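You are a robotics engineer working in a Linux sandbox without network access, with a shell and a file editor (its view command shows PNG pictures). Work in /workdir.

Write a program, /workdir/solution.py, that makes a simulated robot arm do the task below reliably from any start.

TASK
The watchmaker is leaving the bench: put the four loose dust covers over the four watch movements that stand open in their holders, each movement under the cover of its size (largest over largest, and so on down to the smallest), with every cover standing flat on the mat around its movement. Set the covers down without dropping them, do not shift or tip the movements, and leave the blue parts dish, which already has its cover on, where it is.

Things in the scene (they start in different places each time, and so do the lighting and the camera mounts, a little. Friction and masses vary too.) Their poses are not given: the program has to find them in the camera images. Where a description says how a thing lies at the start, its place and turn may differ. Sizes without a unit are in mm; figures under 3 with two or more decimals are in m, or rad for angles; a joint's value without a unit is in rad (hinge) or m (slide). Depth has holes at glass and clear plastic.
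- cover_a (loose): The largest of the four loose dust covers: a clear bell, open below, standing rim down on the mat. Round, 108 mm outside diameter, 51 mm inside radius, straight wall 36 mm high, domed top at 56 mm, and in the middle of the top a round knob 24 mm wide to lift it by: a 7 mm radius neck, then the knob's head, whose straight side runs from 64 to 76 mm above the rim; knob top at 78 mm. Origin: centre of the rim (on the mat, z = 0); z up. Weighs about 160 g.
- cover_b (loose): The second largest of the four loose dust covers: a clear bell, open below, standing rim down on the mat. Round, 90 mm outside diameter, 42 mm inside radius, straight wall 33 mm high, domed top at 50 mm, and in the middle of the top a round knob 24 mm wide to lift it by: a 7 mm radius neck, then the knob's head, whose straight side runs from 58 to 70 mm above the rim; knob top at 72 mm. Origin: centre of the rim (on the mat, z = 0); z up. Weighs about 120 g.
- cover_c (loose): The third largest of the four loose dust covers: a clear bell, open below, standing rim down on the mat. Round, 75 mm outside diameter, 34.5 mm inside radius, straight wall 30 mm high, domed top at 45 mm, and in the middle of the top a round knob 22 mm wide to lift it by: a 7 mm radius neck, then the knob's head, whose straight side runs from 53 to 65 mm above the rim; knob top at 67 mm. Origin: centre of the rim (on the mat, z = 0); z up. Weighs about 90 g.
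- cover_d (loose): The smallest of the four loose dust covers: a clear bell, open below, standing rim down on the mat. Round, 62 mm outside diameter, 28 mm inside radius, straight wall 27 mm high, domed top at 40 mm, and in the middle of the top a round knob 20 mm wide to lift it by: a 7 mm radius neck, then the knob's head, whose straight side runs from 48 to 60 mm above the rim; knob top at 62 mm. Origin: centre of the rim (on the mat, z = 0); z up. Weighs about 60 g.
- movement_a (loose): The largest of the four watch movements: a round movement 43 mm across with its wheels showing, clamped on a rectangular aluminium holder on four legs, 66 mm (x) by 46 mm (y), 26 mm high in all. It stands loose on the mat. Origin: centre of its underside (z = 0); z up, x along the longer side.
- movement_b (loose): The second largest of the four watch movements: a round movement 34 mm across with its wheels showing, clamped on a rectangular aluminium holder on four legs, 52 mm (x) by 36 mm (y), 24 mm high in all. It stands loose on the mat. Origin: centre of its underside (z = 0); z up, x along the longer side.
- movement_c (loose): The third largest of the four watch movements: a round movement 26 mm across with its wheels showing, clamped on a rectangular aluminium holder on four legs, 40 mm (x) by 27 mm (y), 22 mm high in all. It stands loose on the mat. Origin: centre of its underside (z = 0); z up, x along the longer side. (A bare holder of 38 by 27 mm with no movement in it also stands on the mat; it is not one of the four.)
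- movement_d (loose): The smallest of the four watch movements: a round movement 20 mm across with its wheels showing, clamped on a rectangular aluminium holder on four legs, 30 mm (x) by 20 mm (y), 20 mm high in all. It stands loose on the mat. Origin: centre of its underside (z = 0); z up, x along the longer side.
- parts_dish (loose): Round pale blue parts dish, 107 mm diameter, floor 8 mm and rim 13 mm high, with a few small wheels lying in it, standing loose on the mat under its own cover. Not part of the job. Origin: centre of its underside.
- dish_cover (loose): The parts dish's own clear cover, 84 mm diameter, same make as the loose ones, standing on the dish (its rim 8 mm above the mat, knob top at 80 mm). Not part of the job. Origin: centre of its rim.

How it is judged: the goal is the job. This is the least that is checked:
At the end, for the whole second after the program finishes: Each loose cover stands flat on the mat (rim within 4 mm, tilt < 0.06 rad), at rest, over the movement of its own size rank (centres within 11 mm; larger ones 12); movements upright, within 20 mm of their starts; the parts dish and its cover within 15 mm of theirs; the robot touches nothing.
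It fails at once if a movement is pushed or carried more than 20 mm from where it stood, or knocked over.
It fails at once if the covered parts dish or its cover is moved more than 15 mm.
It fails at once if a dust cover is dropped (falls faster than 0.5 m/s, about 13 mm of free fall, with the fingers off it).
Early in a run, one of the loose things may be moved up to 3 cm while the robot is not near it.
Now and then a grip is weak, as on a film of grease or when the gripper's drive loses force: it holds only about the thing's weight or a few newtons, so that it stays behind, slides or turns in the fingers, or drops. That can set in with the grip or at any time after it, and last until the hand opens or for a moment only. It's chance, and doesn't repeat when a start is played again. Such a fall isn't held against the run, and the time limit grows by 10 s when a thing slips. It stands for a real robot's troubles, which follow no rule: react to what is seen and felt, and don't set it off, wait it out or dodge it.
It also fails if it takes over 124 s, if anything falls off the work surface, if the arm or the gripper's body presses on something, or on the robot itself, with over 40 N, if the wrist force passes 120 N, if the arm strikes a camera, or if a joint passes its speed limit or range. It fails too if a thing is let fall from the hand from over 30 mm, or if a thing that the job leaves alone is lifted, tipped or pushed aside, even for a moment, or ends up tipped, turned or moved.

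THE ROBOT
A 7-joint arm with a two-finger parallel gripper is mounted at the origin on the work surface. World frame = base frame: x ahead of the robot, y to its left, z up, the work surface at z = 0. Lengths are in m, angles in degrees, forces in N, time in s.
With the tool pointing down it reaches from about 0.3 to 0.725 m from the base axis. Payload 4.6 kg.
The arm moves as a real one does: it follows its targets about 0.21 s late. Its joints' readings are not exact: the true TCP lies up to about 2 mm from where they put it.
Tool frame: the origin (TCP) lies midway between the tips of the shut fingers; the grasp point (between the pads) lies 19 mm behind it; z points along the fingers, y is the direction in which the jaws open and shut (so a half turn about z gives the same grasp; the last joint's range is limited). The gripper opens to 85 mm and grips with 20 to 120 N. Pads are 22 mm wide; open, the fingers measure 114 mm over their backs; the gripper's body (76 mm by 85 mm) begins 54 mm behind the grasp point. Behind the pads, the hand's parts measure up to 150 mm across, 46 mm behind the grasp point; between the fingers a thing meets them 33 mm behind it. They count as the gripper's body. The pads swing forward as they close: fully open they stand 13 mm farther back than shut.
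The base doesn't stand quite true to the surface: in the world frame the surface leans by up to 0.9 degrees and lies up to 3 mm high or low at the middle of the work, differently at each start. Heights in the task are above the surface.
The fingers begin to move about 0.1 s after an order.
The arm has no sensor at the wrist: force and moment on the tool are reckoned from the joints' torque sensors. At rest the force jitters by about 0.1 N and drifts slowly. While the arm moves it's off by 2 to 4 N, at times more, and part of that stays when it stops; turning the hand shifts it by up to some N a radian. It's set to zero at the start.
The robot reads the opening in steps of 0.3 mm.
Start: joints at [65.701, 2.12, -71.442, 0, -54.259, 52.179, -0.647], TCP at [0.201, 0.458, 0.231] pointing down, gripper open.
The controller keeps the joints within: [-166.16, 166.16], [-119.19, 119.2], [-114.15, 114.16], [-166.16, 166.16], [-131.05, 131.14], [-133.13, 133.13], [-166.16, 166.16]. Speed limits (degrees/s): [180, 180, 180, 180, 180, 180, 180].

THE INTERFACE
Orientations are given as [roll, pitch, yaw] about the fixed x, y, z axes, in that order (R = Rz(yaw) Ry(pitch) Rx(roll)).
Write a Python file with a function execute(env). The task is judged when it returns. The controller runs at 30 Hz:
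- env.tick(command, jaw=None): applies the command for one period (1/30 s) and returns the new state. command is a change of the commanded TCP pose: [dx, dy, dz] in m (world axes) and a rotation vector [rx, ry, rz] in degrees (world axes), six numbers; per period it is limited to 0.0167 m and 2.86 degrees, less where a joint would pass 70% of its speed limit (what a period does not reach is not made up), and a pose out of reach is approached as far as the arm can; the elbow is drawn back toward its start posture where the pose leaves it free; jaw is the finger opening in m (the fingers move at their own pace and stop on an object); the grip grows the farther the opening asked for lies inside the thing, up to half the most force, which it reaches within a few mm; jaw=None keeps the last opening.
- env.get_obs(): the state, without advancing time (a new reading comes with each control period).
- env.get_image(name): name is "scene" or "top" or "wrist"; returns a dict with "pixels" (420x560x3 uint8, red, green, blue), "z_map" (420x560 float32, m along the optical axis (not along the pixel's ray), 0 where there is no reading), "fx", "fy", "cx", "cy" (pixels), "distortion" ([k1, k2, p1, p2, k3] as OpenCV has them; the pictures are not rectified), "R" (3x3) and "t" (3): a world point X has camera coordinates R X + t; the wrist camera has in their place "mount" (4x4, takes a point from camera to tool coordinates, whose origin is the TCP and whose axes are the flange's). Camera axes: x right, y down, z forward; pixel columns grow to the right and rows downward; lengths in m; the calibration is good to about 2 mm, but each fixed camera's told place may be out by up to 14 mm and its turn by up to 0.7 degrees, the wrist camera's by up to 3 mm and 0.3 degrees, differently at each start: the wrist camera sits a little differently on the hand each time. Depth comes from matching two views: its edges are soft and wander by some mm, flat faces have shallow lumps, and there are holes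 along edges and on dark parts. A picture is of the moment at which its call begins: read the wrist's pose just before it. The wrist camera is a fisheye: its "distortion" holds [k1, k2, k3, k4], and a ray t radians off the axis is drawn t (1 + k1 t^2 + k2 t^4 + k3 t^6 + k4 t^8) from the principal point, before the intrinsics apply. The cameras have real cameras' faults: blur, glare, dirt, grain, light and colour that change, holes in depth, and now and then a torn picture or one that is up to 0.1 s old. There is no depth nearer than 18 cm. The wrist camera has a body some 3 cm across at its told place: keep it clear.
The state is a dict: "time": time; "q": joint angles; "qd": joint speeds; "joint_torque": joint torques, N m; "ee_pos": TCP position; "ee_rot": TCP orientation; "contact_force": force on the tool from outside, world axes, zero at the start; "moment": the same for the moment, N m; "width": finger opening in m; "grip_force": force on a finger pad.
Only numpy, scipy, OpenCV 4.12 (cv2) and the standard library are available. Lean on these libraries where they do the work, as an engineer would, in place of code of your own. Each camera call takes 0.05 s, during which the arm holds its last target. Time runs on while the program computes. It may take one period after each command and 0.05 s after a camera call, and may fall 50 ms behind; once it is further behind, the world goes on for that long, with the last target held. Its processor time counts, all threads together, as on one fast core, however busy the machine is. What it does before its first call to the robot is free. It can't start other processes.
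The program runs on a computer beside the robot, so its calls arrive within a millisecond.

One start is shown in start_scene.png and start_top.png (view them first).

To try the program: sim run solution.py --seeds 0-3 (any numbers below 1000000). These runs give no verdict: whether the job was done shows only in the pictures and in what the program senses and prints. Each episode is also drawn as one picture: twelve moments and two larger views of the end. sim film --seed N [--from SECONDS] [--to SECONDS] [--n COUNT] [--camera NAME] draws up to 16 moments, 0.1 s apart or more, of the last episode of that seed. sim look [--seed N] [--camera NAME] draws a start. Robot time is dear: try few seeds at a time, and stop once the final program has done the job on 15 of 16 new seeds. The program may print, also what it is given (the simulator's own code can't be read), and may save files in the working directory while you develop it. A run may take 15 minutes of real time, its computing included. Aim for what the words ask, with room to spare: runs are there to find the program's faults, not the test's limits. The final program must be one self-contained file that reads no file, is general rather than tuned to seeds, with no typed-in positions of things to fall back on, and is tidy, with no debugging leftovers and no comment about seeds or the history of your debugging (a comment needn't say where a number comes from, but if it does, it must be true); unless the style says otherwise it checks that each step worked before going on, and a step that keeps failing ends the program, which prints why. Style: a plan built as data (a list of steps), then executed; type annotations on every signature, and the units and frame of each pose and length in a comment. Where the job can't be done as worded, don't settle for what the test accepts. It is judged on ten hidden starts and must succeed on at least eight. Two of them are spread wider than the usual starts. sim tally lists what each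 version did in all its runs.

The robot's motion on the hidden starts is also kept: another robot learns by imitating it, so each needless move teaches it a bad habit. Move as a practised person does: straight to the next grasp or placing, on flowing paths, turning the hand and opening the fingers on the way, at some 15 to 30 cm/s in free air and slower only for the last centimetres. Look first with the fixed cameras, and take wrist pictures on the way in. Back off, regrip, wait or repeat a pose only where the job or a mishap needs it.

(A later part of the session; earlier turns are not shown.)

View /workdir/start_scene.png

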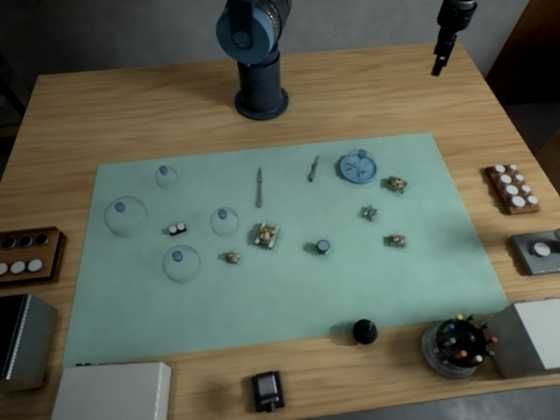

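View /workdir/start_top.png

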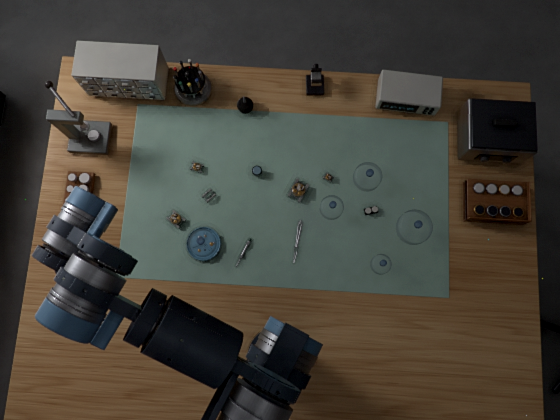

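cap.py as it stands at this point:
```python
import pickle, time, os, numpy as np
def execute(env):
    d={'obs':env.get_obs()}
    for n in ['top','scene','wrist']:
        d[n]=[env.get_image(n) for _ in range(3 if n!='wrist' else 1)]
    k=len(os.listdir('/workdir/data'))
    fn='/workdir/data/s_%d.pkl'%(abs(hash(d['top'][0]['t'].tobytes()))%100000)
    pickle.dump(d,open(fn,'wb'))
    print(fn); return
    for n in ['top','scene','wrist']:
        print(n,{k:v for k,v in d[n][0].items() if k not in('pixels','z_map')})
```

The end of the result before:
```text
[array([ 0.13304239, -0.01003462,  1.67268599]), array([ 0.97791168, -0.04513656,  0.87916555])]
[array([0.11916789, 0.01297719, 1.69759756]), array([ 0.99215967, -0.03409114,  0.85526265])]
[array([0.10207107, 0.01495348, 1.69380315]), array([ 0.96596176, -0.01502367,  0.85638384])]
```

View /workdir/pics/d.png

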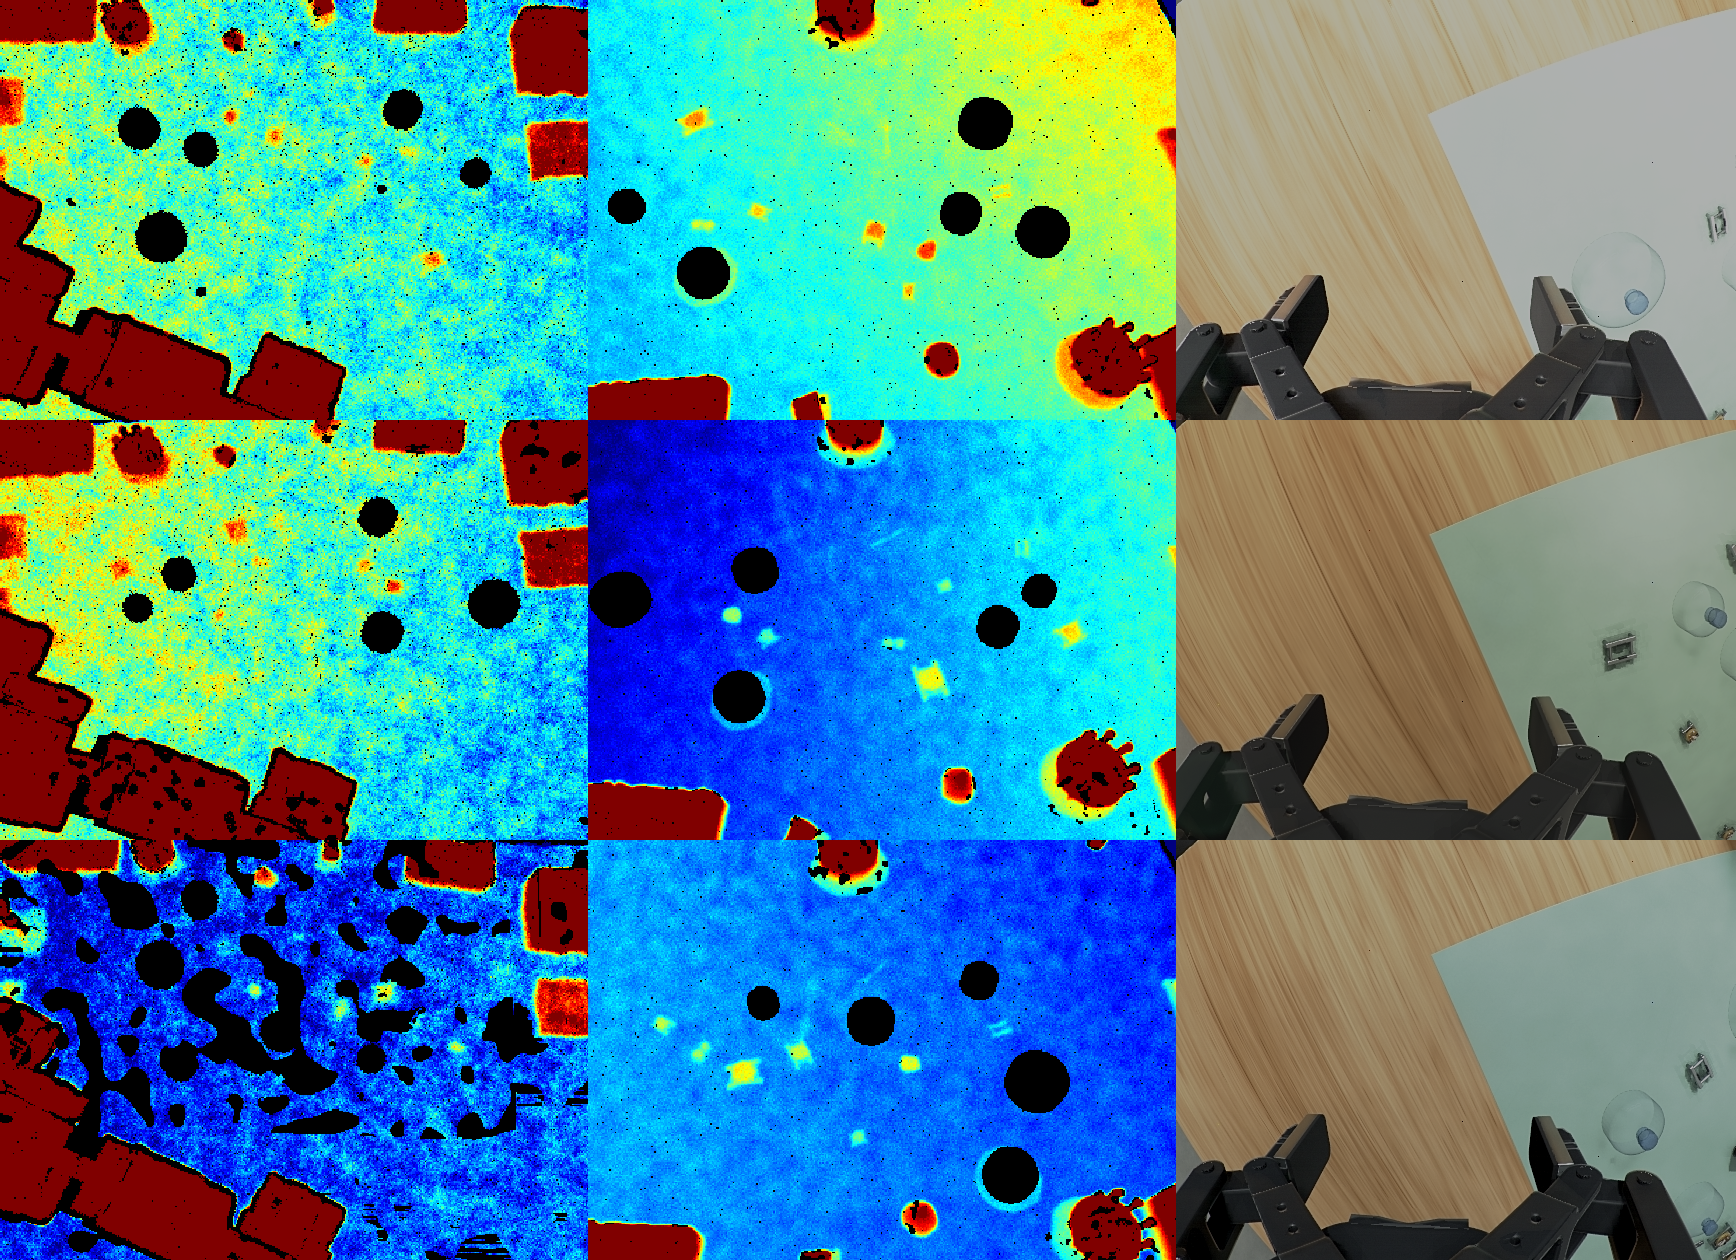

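```bash
cd /workdir; cat > explore.py <<'E'
import pickle, numpy as np
from scipy.spatial.transform import Rotation as Ro
def execute(env):
    o=env.get_obs(); cmd=o['ee_pos'].copy(); yaw=o['ee_rot'][2]
    log=[];ims=[]
    def go(p,v=0.25,jaw=None,snap=0):
        nonlocal cmd,yaw
        p=np.array(p);a=cmd.copy();y0=yaw;y1=np.degrees(np.arctan2(p[1],p[0]))
        n=max(int(np.linalg.norm(p-a)/v*30*1.5),10)
        for i in range(n+10):
            s=min(1,(i+1)/n);s=s*s*(3-2*s)
            q=a+(p-a)*s;y=y0+(y1-y0)*s
            o=env.tick([*(q-cmd),0,0,y-yaw],jaw);cmd=q;yaw=y;log.append((cmd.copy(),yaw,o))
            if snap and i%snap==snap-1: shot()
        shot()
    def shot():
        o=env.get_obs();ims.append((o,env.get_image('wrist')))
    go([.452,.267,.13],jaw=.05)
    go([.425,.024,.13],snap=15)
    go([.425,.024,.09])
    go([.487,-.116,.11])
    go([.525,-.215,.11],jaw=.024)
    go([.406,-.381,.11])
    go([.655,-.014,.11])
    pickle.dump((log,ims),open('/workdir/data/ex.pkl','wb'))
E
sim run explore.py --seeds 11; python3 - <<'E'
import pickle,numpy as np,cv2
log,ims=pickle.load(open('/workdir/data/ex.pkl','rb'))
print(len(ims))
for c,y,o in log[::6]: print(round(o['time'],2),c.round(4),(o['ee_pos']-c).round(4),o['ee_rot'].round(1),o['contact_force'].round(1),round(o['width'],4))
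t=[i['pixels'][...,::-1] for o,i in ims]
while len(t)%3:t.append(t[0]*0)
cv2.imwrite('pics/w.png',np.vstack([np.hstack(t[i:i+3]) for i in range(0,len(t),3)]))
E
```

View /workdir/pics/w.png

```text
seed 11: ran (13.27 s)
  peaks (forces smoothed over 0.04 s; joint_speed as a share of its limit): {'wrist_N': 0.8, 'joint_speed': 0.16}
seed 11 drawn, picture: /workdir/pics/film_13_11.png
1 run
10
0.03 [0.2007 0.4577 0.231 ] [-0.0002  0.0002  0.0001] [-180.     0.    66.3] [0.2 0.1 0.1] 0.0853
0.23 [0.2103 0.4505 0.2272] [-0.0082  0.0069  0.0042] [-1.80e+02 -1.00e-01  6.62e+01] [-1.4 -0.7  0.1] 0.0687
0.43 [0.2318 0.4342 0.2186] [-0.019   0.0153  0.0083] [-1.80e+02 -1.00e-01  6.47e+01] [-0.8 -0.5  0.3] 0.05
0.63 [0.262  0.4112 0.2064] [-0.0278  0.0219  0.0117] [-180.    -0.    61.6] [-1.6  0.   1.3] 0.05
0.83 [0.2977 0.3841 0.192 ] [-0.0338  0.0267  0.0141] [-180.    -0.    57.4] [-1.8  0.4  1.8] 0.05
1.03 [0.3358 0.3552 0.1767] [-0.0372  0.0286  0.0152] [-1.80e+02  1.00e-01  5.24e+01] [-1.6  0.8  0.5] 0.05
1.23 [0.3732 0.3268 0.1617] [-0.0369  0.0287  0.0156] [-180.    0.   47.] [-2.5  1.4  0.5] 0.05
1.43 [0.4065 0.3015 0.1483] [-0.0337  0.0261  0.0143] [-180.     0.    41.8] [-1.6 -0.6  0.8] 0.05
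1.63 [0.4328 0.2816 0.1377] [-0.0279  0.0205  0.0108] [-1.80e+02  1.00e-01  3.72e+01] [-2.2  0.9  1.3] 0.05
1.83 [0.4487 0.2695 0.1313] [-0.0182  0.0131  0.0069] [-1.80e+02  1.00e-01  3.35e+01] [-1.7  2.3  0. ] 0.05
2.03 [0.452 0.267 0.13 ] [-0.0058  0.0043  0.0023] [-180.     0.    31.4] [-0.5  1.   1.2] 0.05
2.23 [0.452 0.267 0.13 ] [-0.0011  0.0009  0.0006] [-180.     0.    30.7] [-1.  -0.2  0.8] 0.05
2.48 [0.4514 0.2613 0.13  ] [0.0006 0.0058 0.0003] [-180.    -0.    30.6] [-1.7  0.4  2.1] 0.05
2.68 [0.4485 0.2351 0.13  ] [0.0033 0.0234 0.0004] [-1.80e+02 -1.00e-01  2.95e+01] [-0.9  2.   0.7] 0.05
2.93 [0.4439 0.194  0.13  ] [0.0038 0.0294 0.0004] [-180.    -0.    25.7] [-0.8  0.3  0.9] 0.05
3.13 [0.4385 0.1455 0.13  ] [0.0057 0.044  0.0004] [-180.    -0.    21.8] [-2.   1.9  0.4] 0.05
3.33 [0.4331 0.097  0.13  ] [0.0063 0.0471 0.0005] [-180.    -0.    16.8] [-0.2  2.2 -0.5] 0.05
3.58 [0.4285 0.0559 0.13  ] [0.0047 0.0352 0.0004] [-180.    -0.    10.7] [-0.8  1.4  0.9] 0.05
3.78 [0.4256 0.0297 0.13  ] [0.0036 0.0271 0.0003] [-180.    -0.     6.9] [-0.9  2.3  0.8] 0.05
4.03 [0.425 0.024 0.13 ] [0.0009 0.006  0.0002] [-180.    -0.     3.9] [-1.6  1.3  1.4] 0.05
4.23 [0.425 0.024 0.13 ] [0.0003 0.0013 0.0002] [-180.    -0.     3.3] [-1.1  2.7  1.1] 0.05
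4.48 [0.425  0.024  0.1159] [-0.0001  0.0003  0.0135] [-180.     0.     3.3] [-0.7  2.1  1.7] 0.05
4.68 [0.425 0.024 0.09 ] [0.0002 0.0002 0.0222] [-180.    -0.     3.2] [-1.3  0.4  1.7] 0.05
4.88 [0.425 0.024 0.09 ] [-0.0003  0.0002  0.0046] [-1.8e+02  1.0e-01  3.2e+00] [-0.3  1.6  1.9] 0.05
5.13 [0.426  0.0218 0.0903] [-0.0009  0.0023  0.0005] [-180.    -0.     3.2] [-2.5  0.6  2. ] 0.05
5.33 [ 0.4381 -0.0056  0.0942] [-0.0104  0.0234 -0.0037] [-180.     0.     2.5] [-3.   2.4 -0.4] 0.05
5.53 [ 0.4577 -0.0499  0.1006] [-0.0175  0.0409 -0.0058] [-180.    -0.    -0.7] [-2.4  3.   1.3] 0.05
5.73 [ 0.4767 -0.0926  0.1067] [-0.0177  0.0427 -0.0059] [-180.    -0.    -5.6] [-1.6  1.9  1.3] 0.05
5.93 [ 0.4868 -0.1154  0.1099] [-0.0105  0.0258 -0.0036] [180.   -0.  -10.3] [-1.2  2.4  1.5] 0.05
6.13 [ 0.487 -0.116  0.11 ] [-0.0022  0.0055 -0.0008] [180.   -0.  -12.7] [-2.6  3.1  0.1] 0.05
6.38 [ 0.4873 -0.1168  0.11  ] [-0.0006  0.0016  0.    ] [180.    0.  -13.3] [-2.2  2.2  0.5] 0.05
6.58 [ 0.4987 -0.1464  0.11  ] [-0.0096  0.0254  0.0002] [180.    0.  -13.9] [-1.4  3.7  0.3] 0.0317
6.78 [ 0.516  -0.1916  0.11  ] [-0.0152  0.0415  0.0004] [180.   -0.  -16.5] [-2.3  4.3  1. ] 0.0239
6.98 [ 0.525 -0.215  0.11 ] [-0.009   0.0256  0.0004] [180.  -0. -20.] [-1.8  2.7  0.9] 0.0239
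7.18 [ 0.525 -0.215  0.11 ] [-0.0018  0.005   0.0001] [180.   -0.  -21.8] [-3.6  2.8  0.9] 0.0239
7.43 [ 0.5239 -0.2165  0.11  ] [0.0009 0.0022 0.0002] [180.    0.  -22.2] [-2.   2.2  1. ] 0.0239
7.63 [ 0.51   -0.2359  0.11  ] [0.0125 0.0167 0.0005] [180.   -0.  -22.8] [-1.3  3.1  2. ] 0.0239
7.83 [ 0.485  -0.2708  0.11  ] [0.0231 0.0314 0.0003] [180.   -0.  -25.3] [0.5 3.9 0.2] 0.0239
8.03 [ 0.4556 -0.3118  0.11  ] [0.0286 0.0386 0.0003] [180.   -0.  -29.5] [-0.6  3.4  1.3] 0.0239
8.23 [ 0.4284 -0.3497  0.11  ] [0.0277 0.0372 0.0003] [180.   -0.  -34.5] [-1.5  3.2  0.3] 0.0239
8.43 [ 0.4101 -0.3753  0.11  ] [0.0195 0.0271 0.    ] [180.    0.  -39.1] [-2.5  2.8  1.7] 0.0239
8.63 [ 0.406 -0.381  0.11 ] [0.0063 0.0091 0.    ] [180.    0.  -42.1] [-2.2  3.2 -0.5] 0.0239
8.83 [ 0.406 -0.381  0.11 ] [0.0012 0.0018 0.0001] [180.   0. -43.] [-0.4  3.1  0.8] 0.0239
9.08 [ 0.4079 -0.3783  0.11  ] [-0.0015 -0.0022  0.0001] [180.    0.  -43.1] [-0.8  2.7  1. ] 0.0239
9.28 [ 0.417  -0.3648  0.11  ] [-0.0077 -0.0123  0.0005] [180.   -0.  -42.7] [-1.5  1.8  0.4] 0.0239
9.48 [ 0.4325 -0.3419  0.11  ] [-0.014  -0.0212  0.0003] [180.   -0.  -41.1] [-2.6 -0.3  0. ] 0.0239
9.68 [ 0.4532 -0.3115  0.11  ] [-0.0191 -0.0288  0.0002] [-180.    -0.   -38.5] [-2.   0.1  0.1] 0.0239
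9.88 [ 0.4777 -0.2754  0.11  ] [-0.023  -0.0348  0.0002] [180.   -0.  -35.1] [-4.4  0.9  1.4] 0.0239
10.08 [ 0.5047 -0.2356  0.11  ] [-0.0263 -0.0386 -0.0002] [180.   0. -31.] [-1.3  1.   0.6] 0.0239
10.28 [ 0.5329 -0.194   0.11  ] [-0.0277 -0.0409 -0.0001] [-180.     0.   -26.5] [-2.   1.1  0.4] 0.0239
10.48 [ 0.561  -0.1526  0.11  ] [-0.0279 -0.0412 -0.0001] [-180.     0.   -21.8] [-1.7  1.7  0.8] 0.0239
10.68 [ 0.5876 -0.1133  0.11  ] [-0.0268 -0.0396 -0.0001] [180.    0.  -17.1] [-2.5  0.   0.7] 0.0239
10.88 [ 0.6116 -0.078   0.11  ] [-0.0244 -0.0358 -0.0001] [-180.     0.   -12.7] [-2.5 -0.4  0.8] 0.0239
11.08 [ 0.6315 -0.0487  0.11  ] [-0.0207 -0.0301 -0.    ] [-180.     0.    -8.7] [-2.2 -0.5  0. ] 0.0239
11.28 [ 0.646  -0.0272  0.11  ] [-0.0157 -0.0224 -0.0001] [-180.     0.    -5.4] [-2.  -0.3  0.5] 0.0239
11.48 [ 0.654  -0.0155  0.11  ] [-0.009  -0.0131  0.0001] [-180.     0.    -2.9] [-2.1 -0.3  0.7] 0.0239
11.68 [ 0.655 -0.014  0.11 ] [-0.0024 -0.0034  0.0001] [-180.     0.    -1.6] [-2.6  0.3  0.8] 0.0239
11.88 [ 0.655 -0.014  0.11 ] [-0.0004 -0.0006  0.0002] [-180.     0.    -1.3] [-1.9 -0.5  0.4] 0.0239
```

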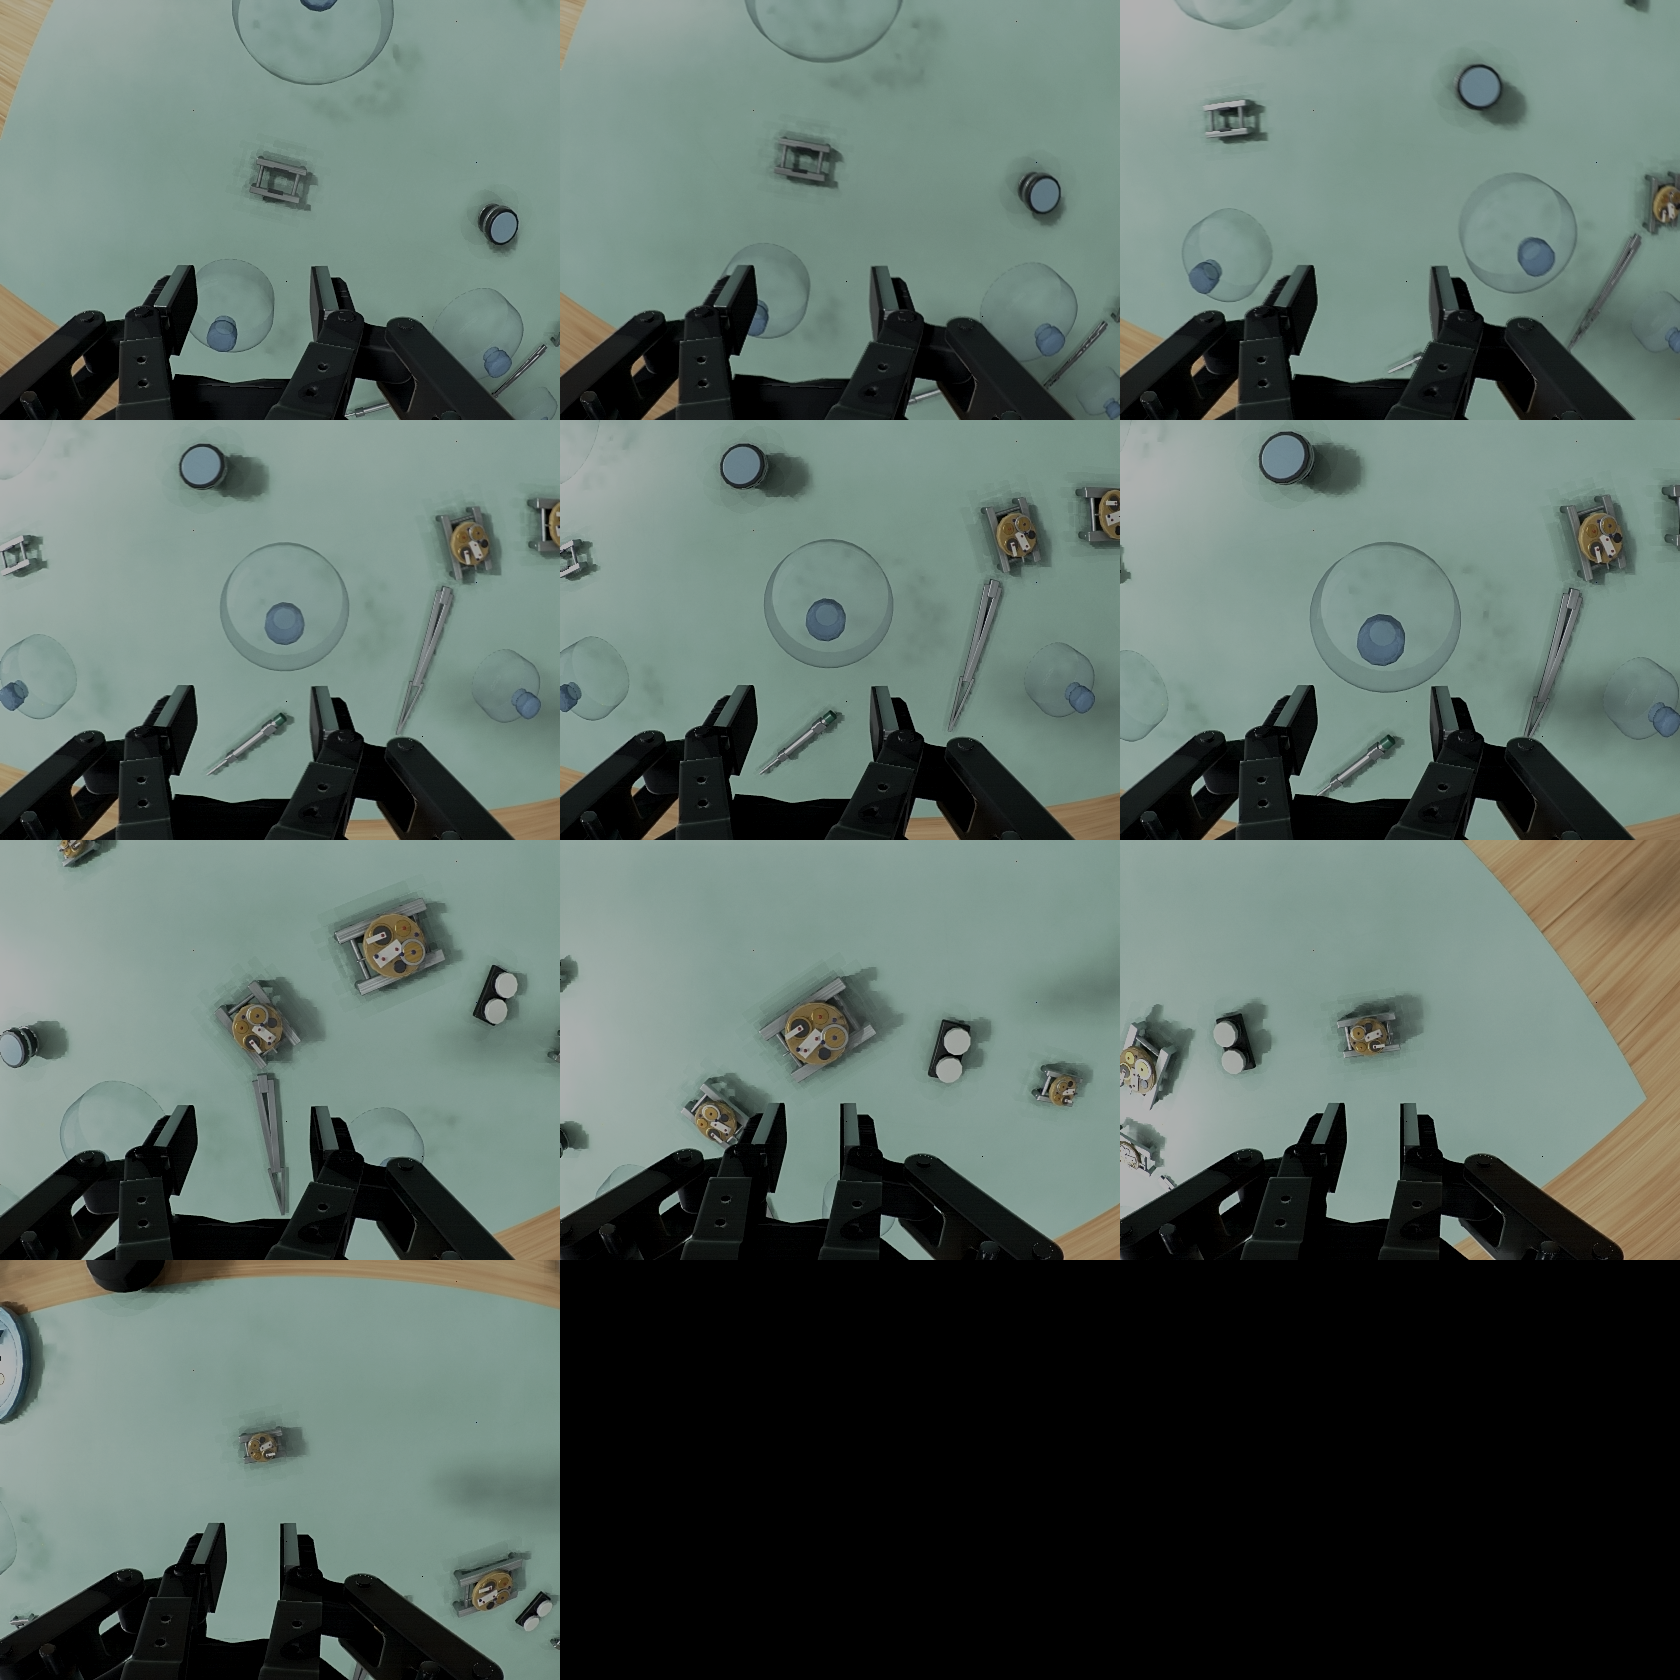

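```bash
cd /workdir; sim run cap.py --seeds 12-39 > /tmp/o.txt; i=12; for f in $(grep -o '/workdir/data/s_[0-9]*.pkl' /tmp/o.txt); do mv $f data/s$i.pkl; i=$((i+1)); done; echo $i
cat > p1.py <<'E'
import pickle,cv2,numpy as np,time
class View:
    def __init__(s,frames,obs=None):
        f=frames[0]
        s.rgb=np.median([g['pixels'] for g in frames],0).astype(np.float32)
        s.z=np.median([g['z_map'] for g in frames],0).astype(np.float32)
        s.K=np.array([[f['fx'],0,f['cx']],[0,f['fy'],f['cy']],[0,0,1]]);s.D=np.array(f['distortion'],float)
        s.R,s.t=f['R'],f['t']
    def cloud(s,step):
        u,v=np.meshgrid(np.arange(0,560.,step),np.arange(0,420.,step))
        n=cv2.undistortPoints(np.stack([u,v],-1).reshape(-1,1,2),s.K,s.D).reshape(*u.shape,2)
        return (np.dstack([n,np.ones(u.shape)])*s.z[::step,::step,None]-s.t)@s.R
    def fit(s):
        P=s.cloud(4).reshape(-1,3);P=P[(P[:,0]>.25)&(P[:,0]<.75)&(abs(P[:,1])<.5)&(abs(P[:,2])<.06)]
        A=np.c_[P[:,:2],np.ones(len(P))];k=np.ones(len(P),bool)
        for _ in range(4):
            c=np.linalg.lstsq(A[k],P[k,2],rcond=None)[0];r=abs(A@c-P[:,2]);k=r<3.5*np.median(r)
        s.pl=c;return c,np.median(r)
    def ortho(s,img,h,res=.002):
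        a,b,c=s.pl;x0,y0=.82,.62
        M=np.array([[0,-res,x0],[-res,0,y0],[-b*res,-a*res,a*x0+b*y0+c+h]])
        H=s.R@M;H[:,2]+=s.t
        m=cv2.initUndistortRectifyMap(s.K,s.D,np.linalg.inv(H),np.eye(3),(int(1.24/res),int(.64/res)),cv2.CV_32FC1)
        return cv2.remap(img,*m,cv2.INTER_LINEAR)
if __name__=='__main__':
  for g in range(3):
    T=[]
    for s in range(12+g*10,min(40,22+g*10)):
        d=pickle.load(open(f'data/s{s}.pkl','rb'));r=[]
        for n in('top','scene'):
            v=View(d[n]);print(s,n,v.fit())
            r.append(v.ortho(v.rgb,.02)[...,::-1].astype(np.uint8))
        W=v.cloud(1);h=(W[...,2]-W[...,:2]@v.pl[:2]-v.pl[2]).astype(np.float32);h[v.z==0]=-1
        o=v.ortho(h,.02);c=cv2.applyColorMap(np.clip((o+.005)/.04*255,0,255).astype(np.uint8),2);c[o<-.1]=0;r.append(c)
        T.append(np.hstack(r))
    cv2.imwrite(f'pics/o{g}.png',np.vstack(T))
E
python3 p1.py | head -20
```

View /workdir/pics/o0.png

View /workdir/pics/o1.png

```text
40
12 top (array([ 0.01487876, -0.00038183, -0.00938433]), np.float64(0.002730191729363556))
12 scene (array([ 0.01763442, -0.0129933 , -0.01502354]), np.float64(0.0010527680509042573))
13 top (array([0.00072693, 0.00718982, 0.01038262]), np.float64(0.0027386915773482327))
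13 scene (array([-0.00296859,  0.00216398, -0.00114496]), np.float64(0.0010272675765153737))
14 top (array([ 0.00579586, -0.00699597,  0.00095818]), np.float64(0.002819396000161014))
14 scene (array([ 0.00900161,  0.00500711, -0.00698069]), np.float64(0.0009956462375516936))
15 top (array([-0.00336533,  0.0173995 , -0.00137011]), np.float64(0.0028442089049377567))
15 scene (array([ 0.00392408,  0.01929122, -0.01126074]), np.float64(0.0010047935916043214))
16 top (array([-0.00249506, -0.01406769,  0.00396619]), np.float64(0.0028541407762008378))
16 scene (array([-0.00242845,  0.0018904 , -0.01009629]), np.float64(0.000991897711673441))
17 top (array([-0.00329909,  0.01517961, -0.0055739 ]), np.float64(0.002784489818328857))
17 scene (array([ 0.00629898,  0.01185138, -0.00216112]), np.float64(0.0010190516995051916))
18 top (array([ 0.01005942,  0.01082176, -0.00312905]), np.float64(0.003197172032413635))
18 scene (array([ 0.0183184 ,  0.00862772, -0.01683077]), np.float64(0.0009473500057282317))
19 top (array([ 0.00836458,  0.01053211, -0.01227512]), np.float64(0.0028307429535689033))
19 scene (array([0.00111372, 0.00820148, 0.00128714]), np.float64(0.0009299531099123623))
20 top (array([ 0.00500129, -0.01966248,  0.00867259]), np.float64(0.0027322226023049484))
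20 scene (array([ 0.01595611, -0.01221952, -0.00436169]), np.float64(0.0010158249692368134))
21 top (array([-0.00786124, -0.00031622,  0.01391523]), np.float64(0.0028300327168971177))
21 scene (array([-0.00775461, -0.00052243,  0.01177675]), np.float64(0.0009749607282926701))
```

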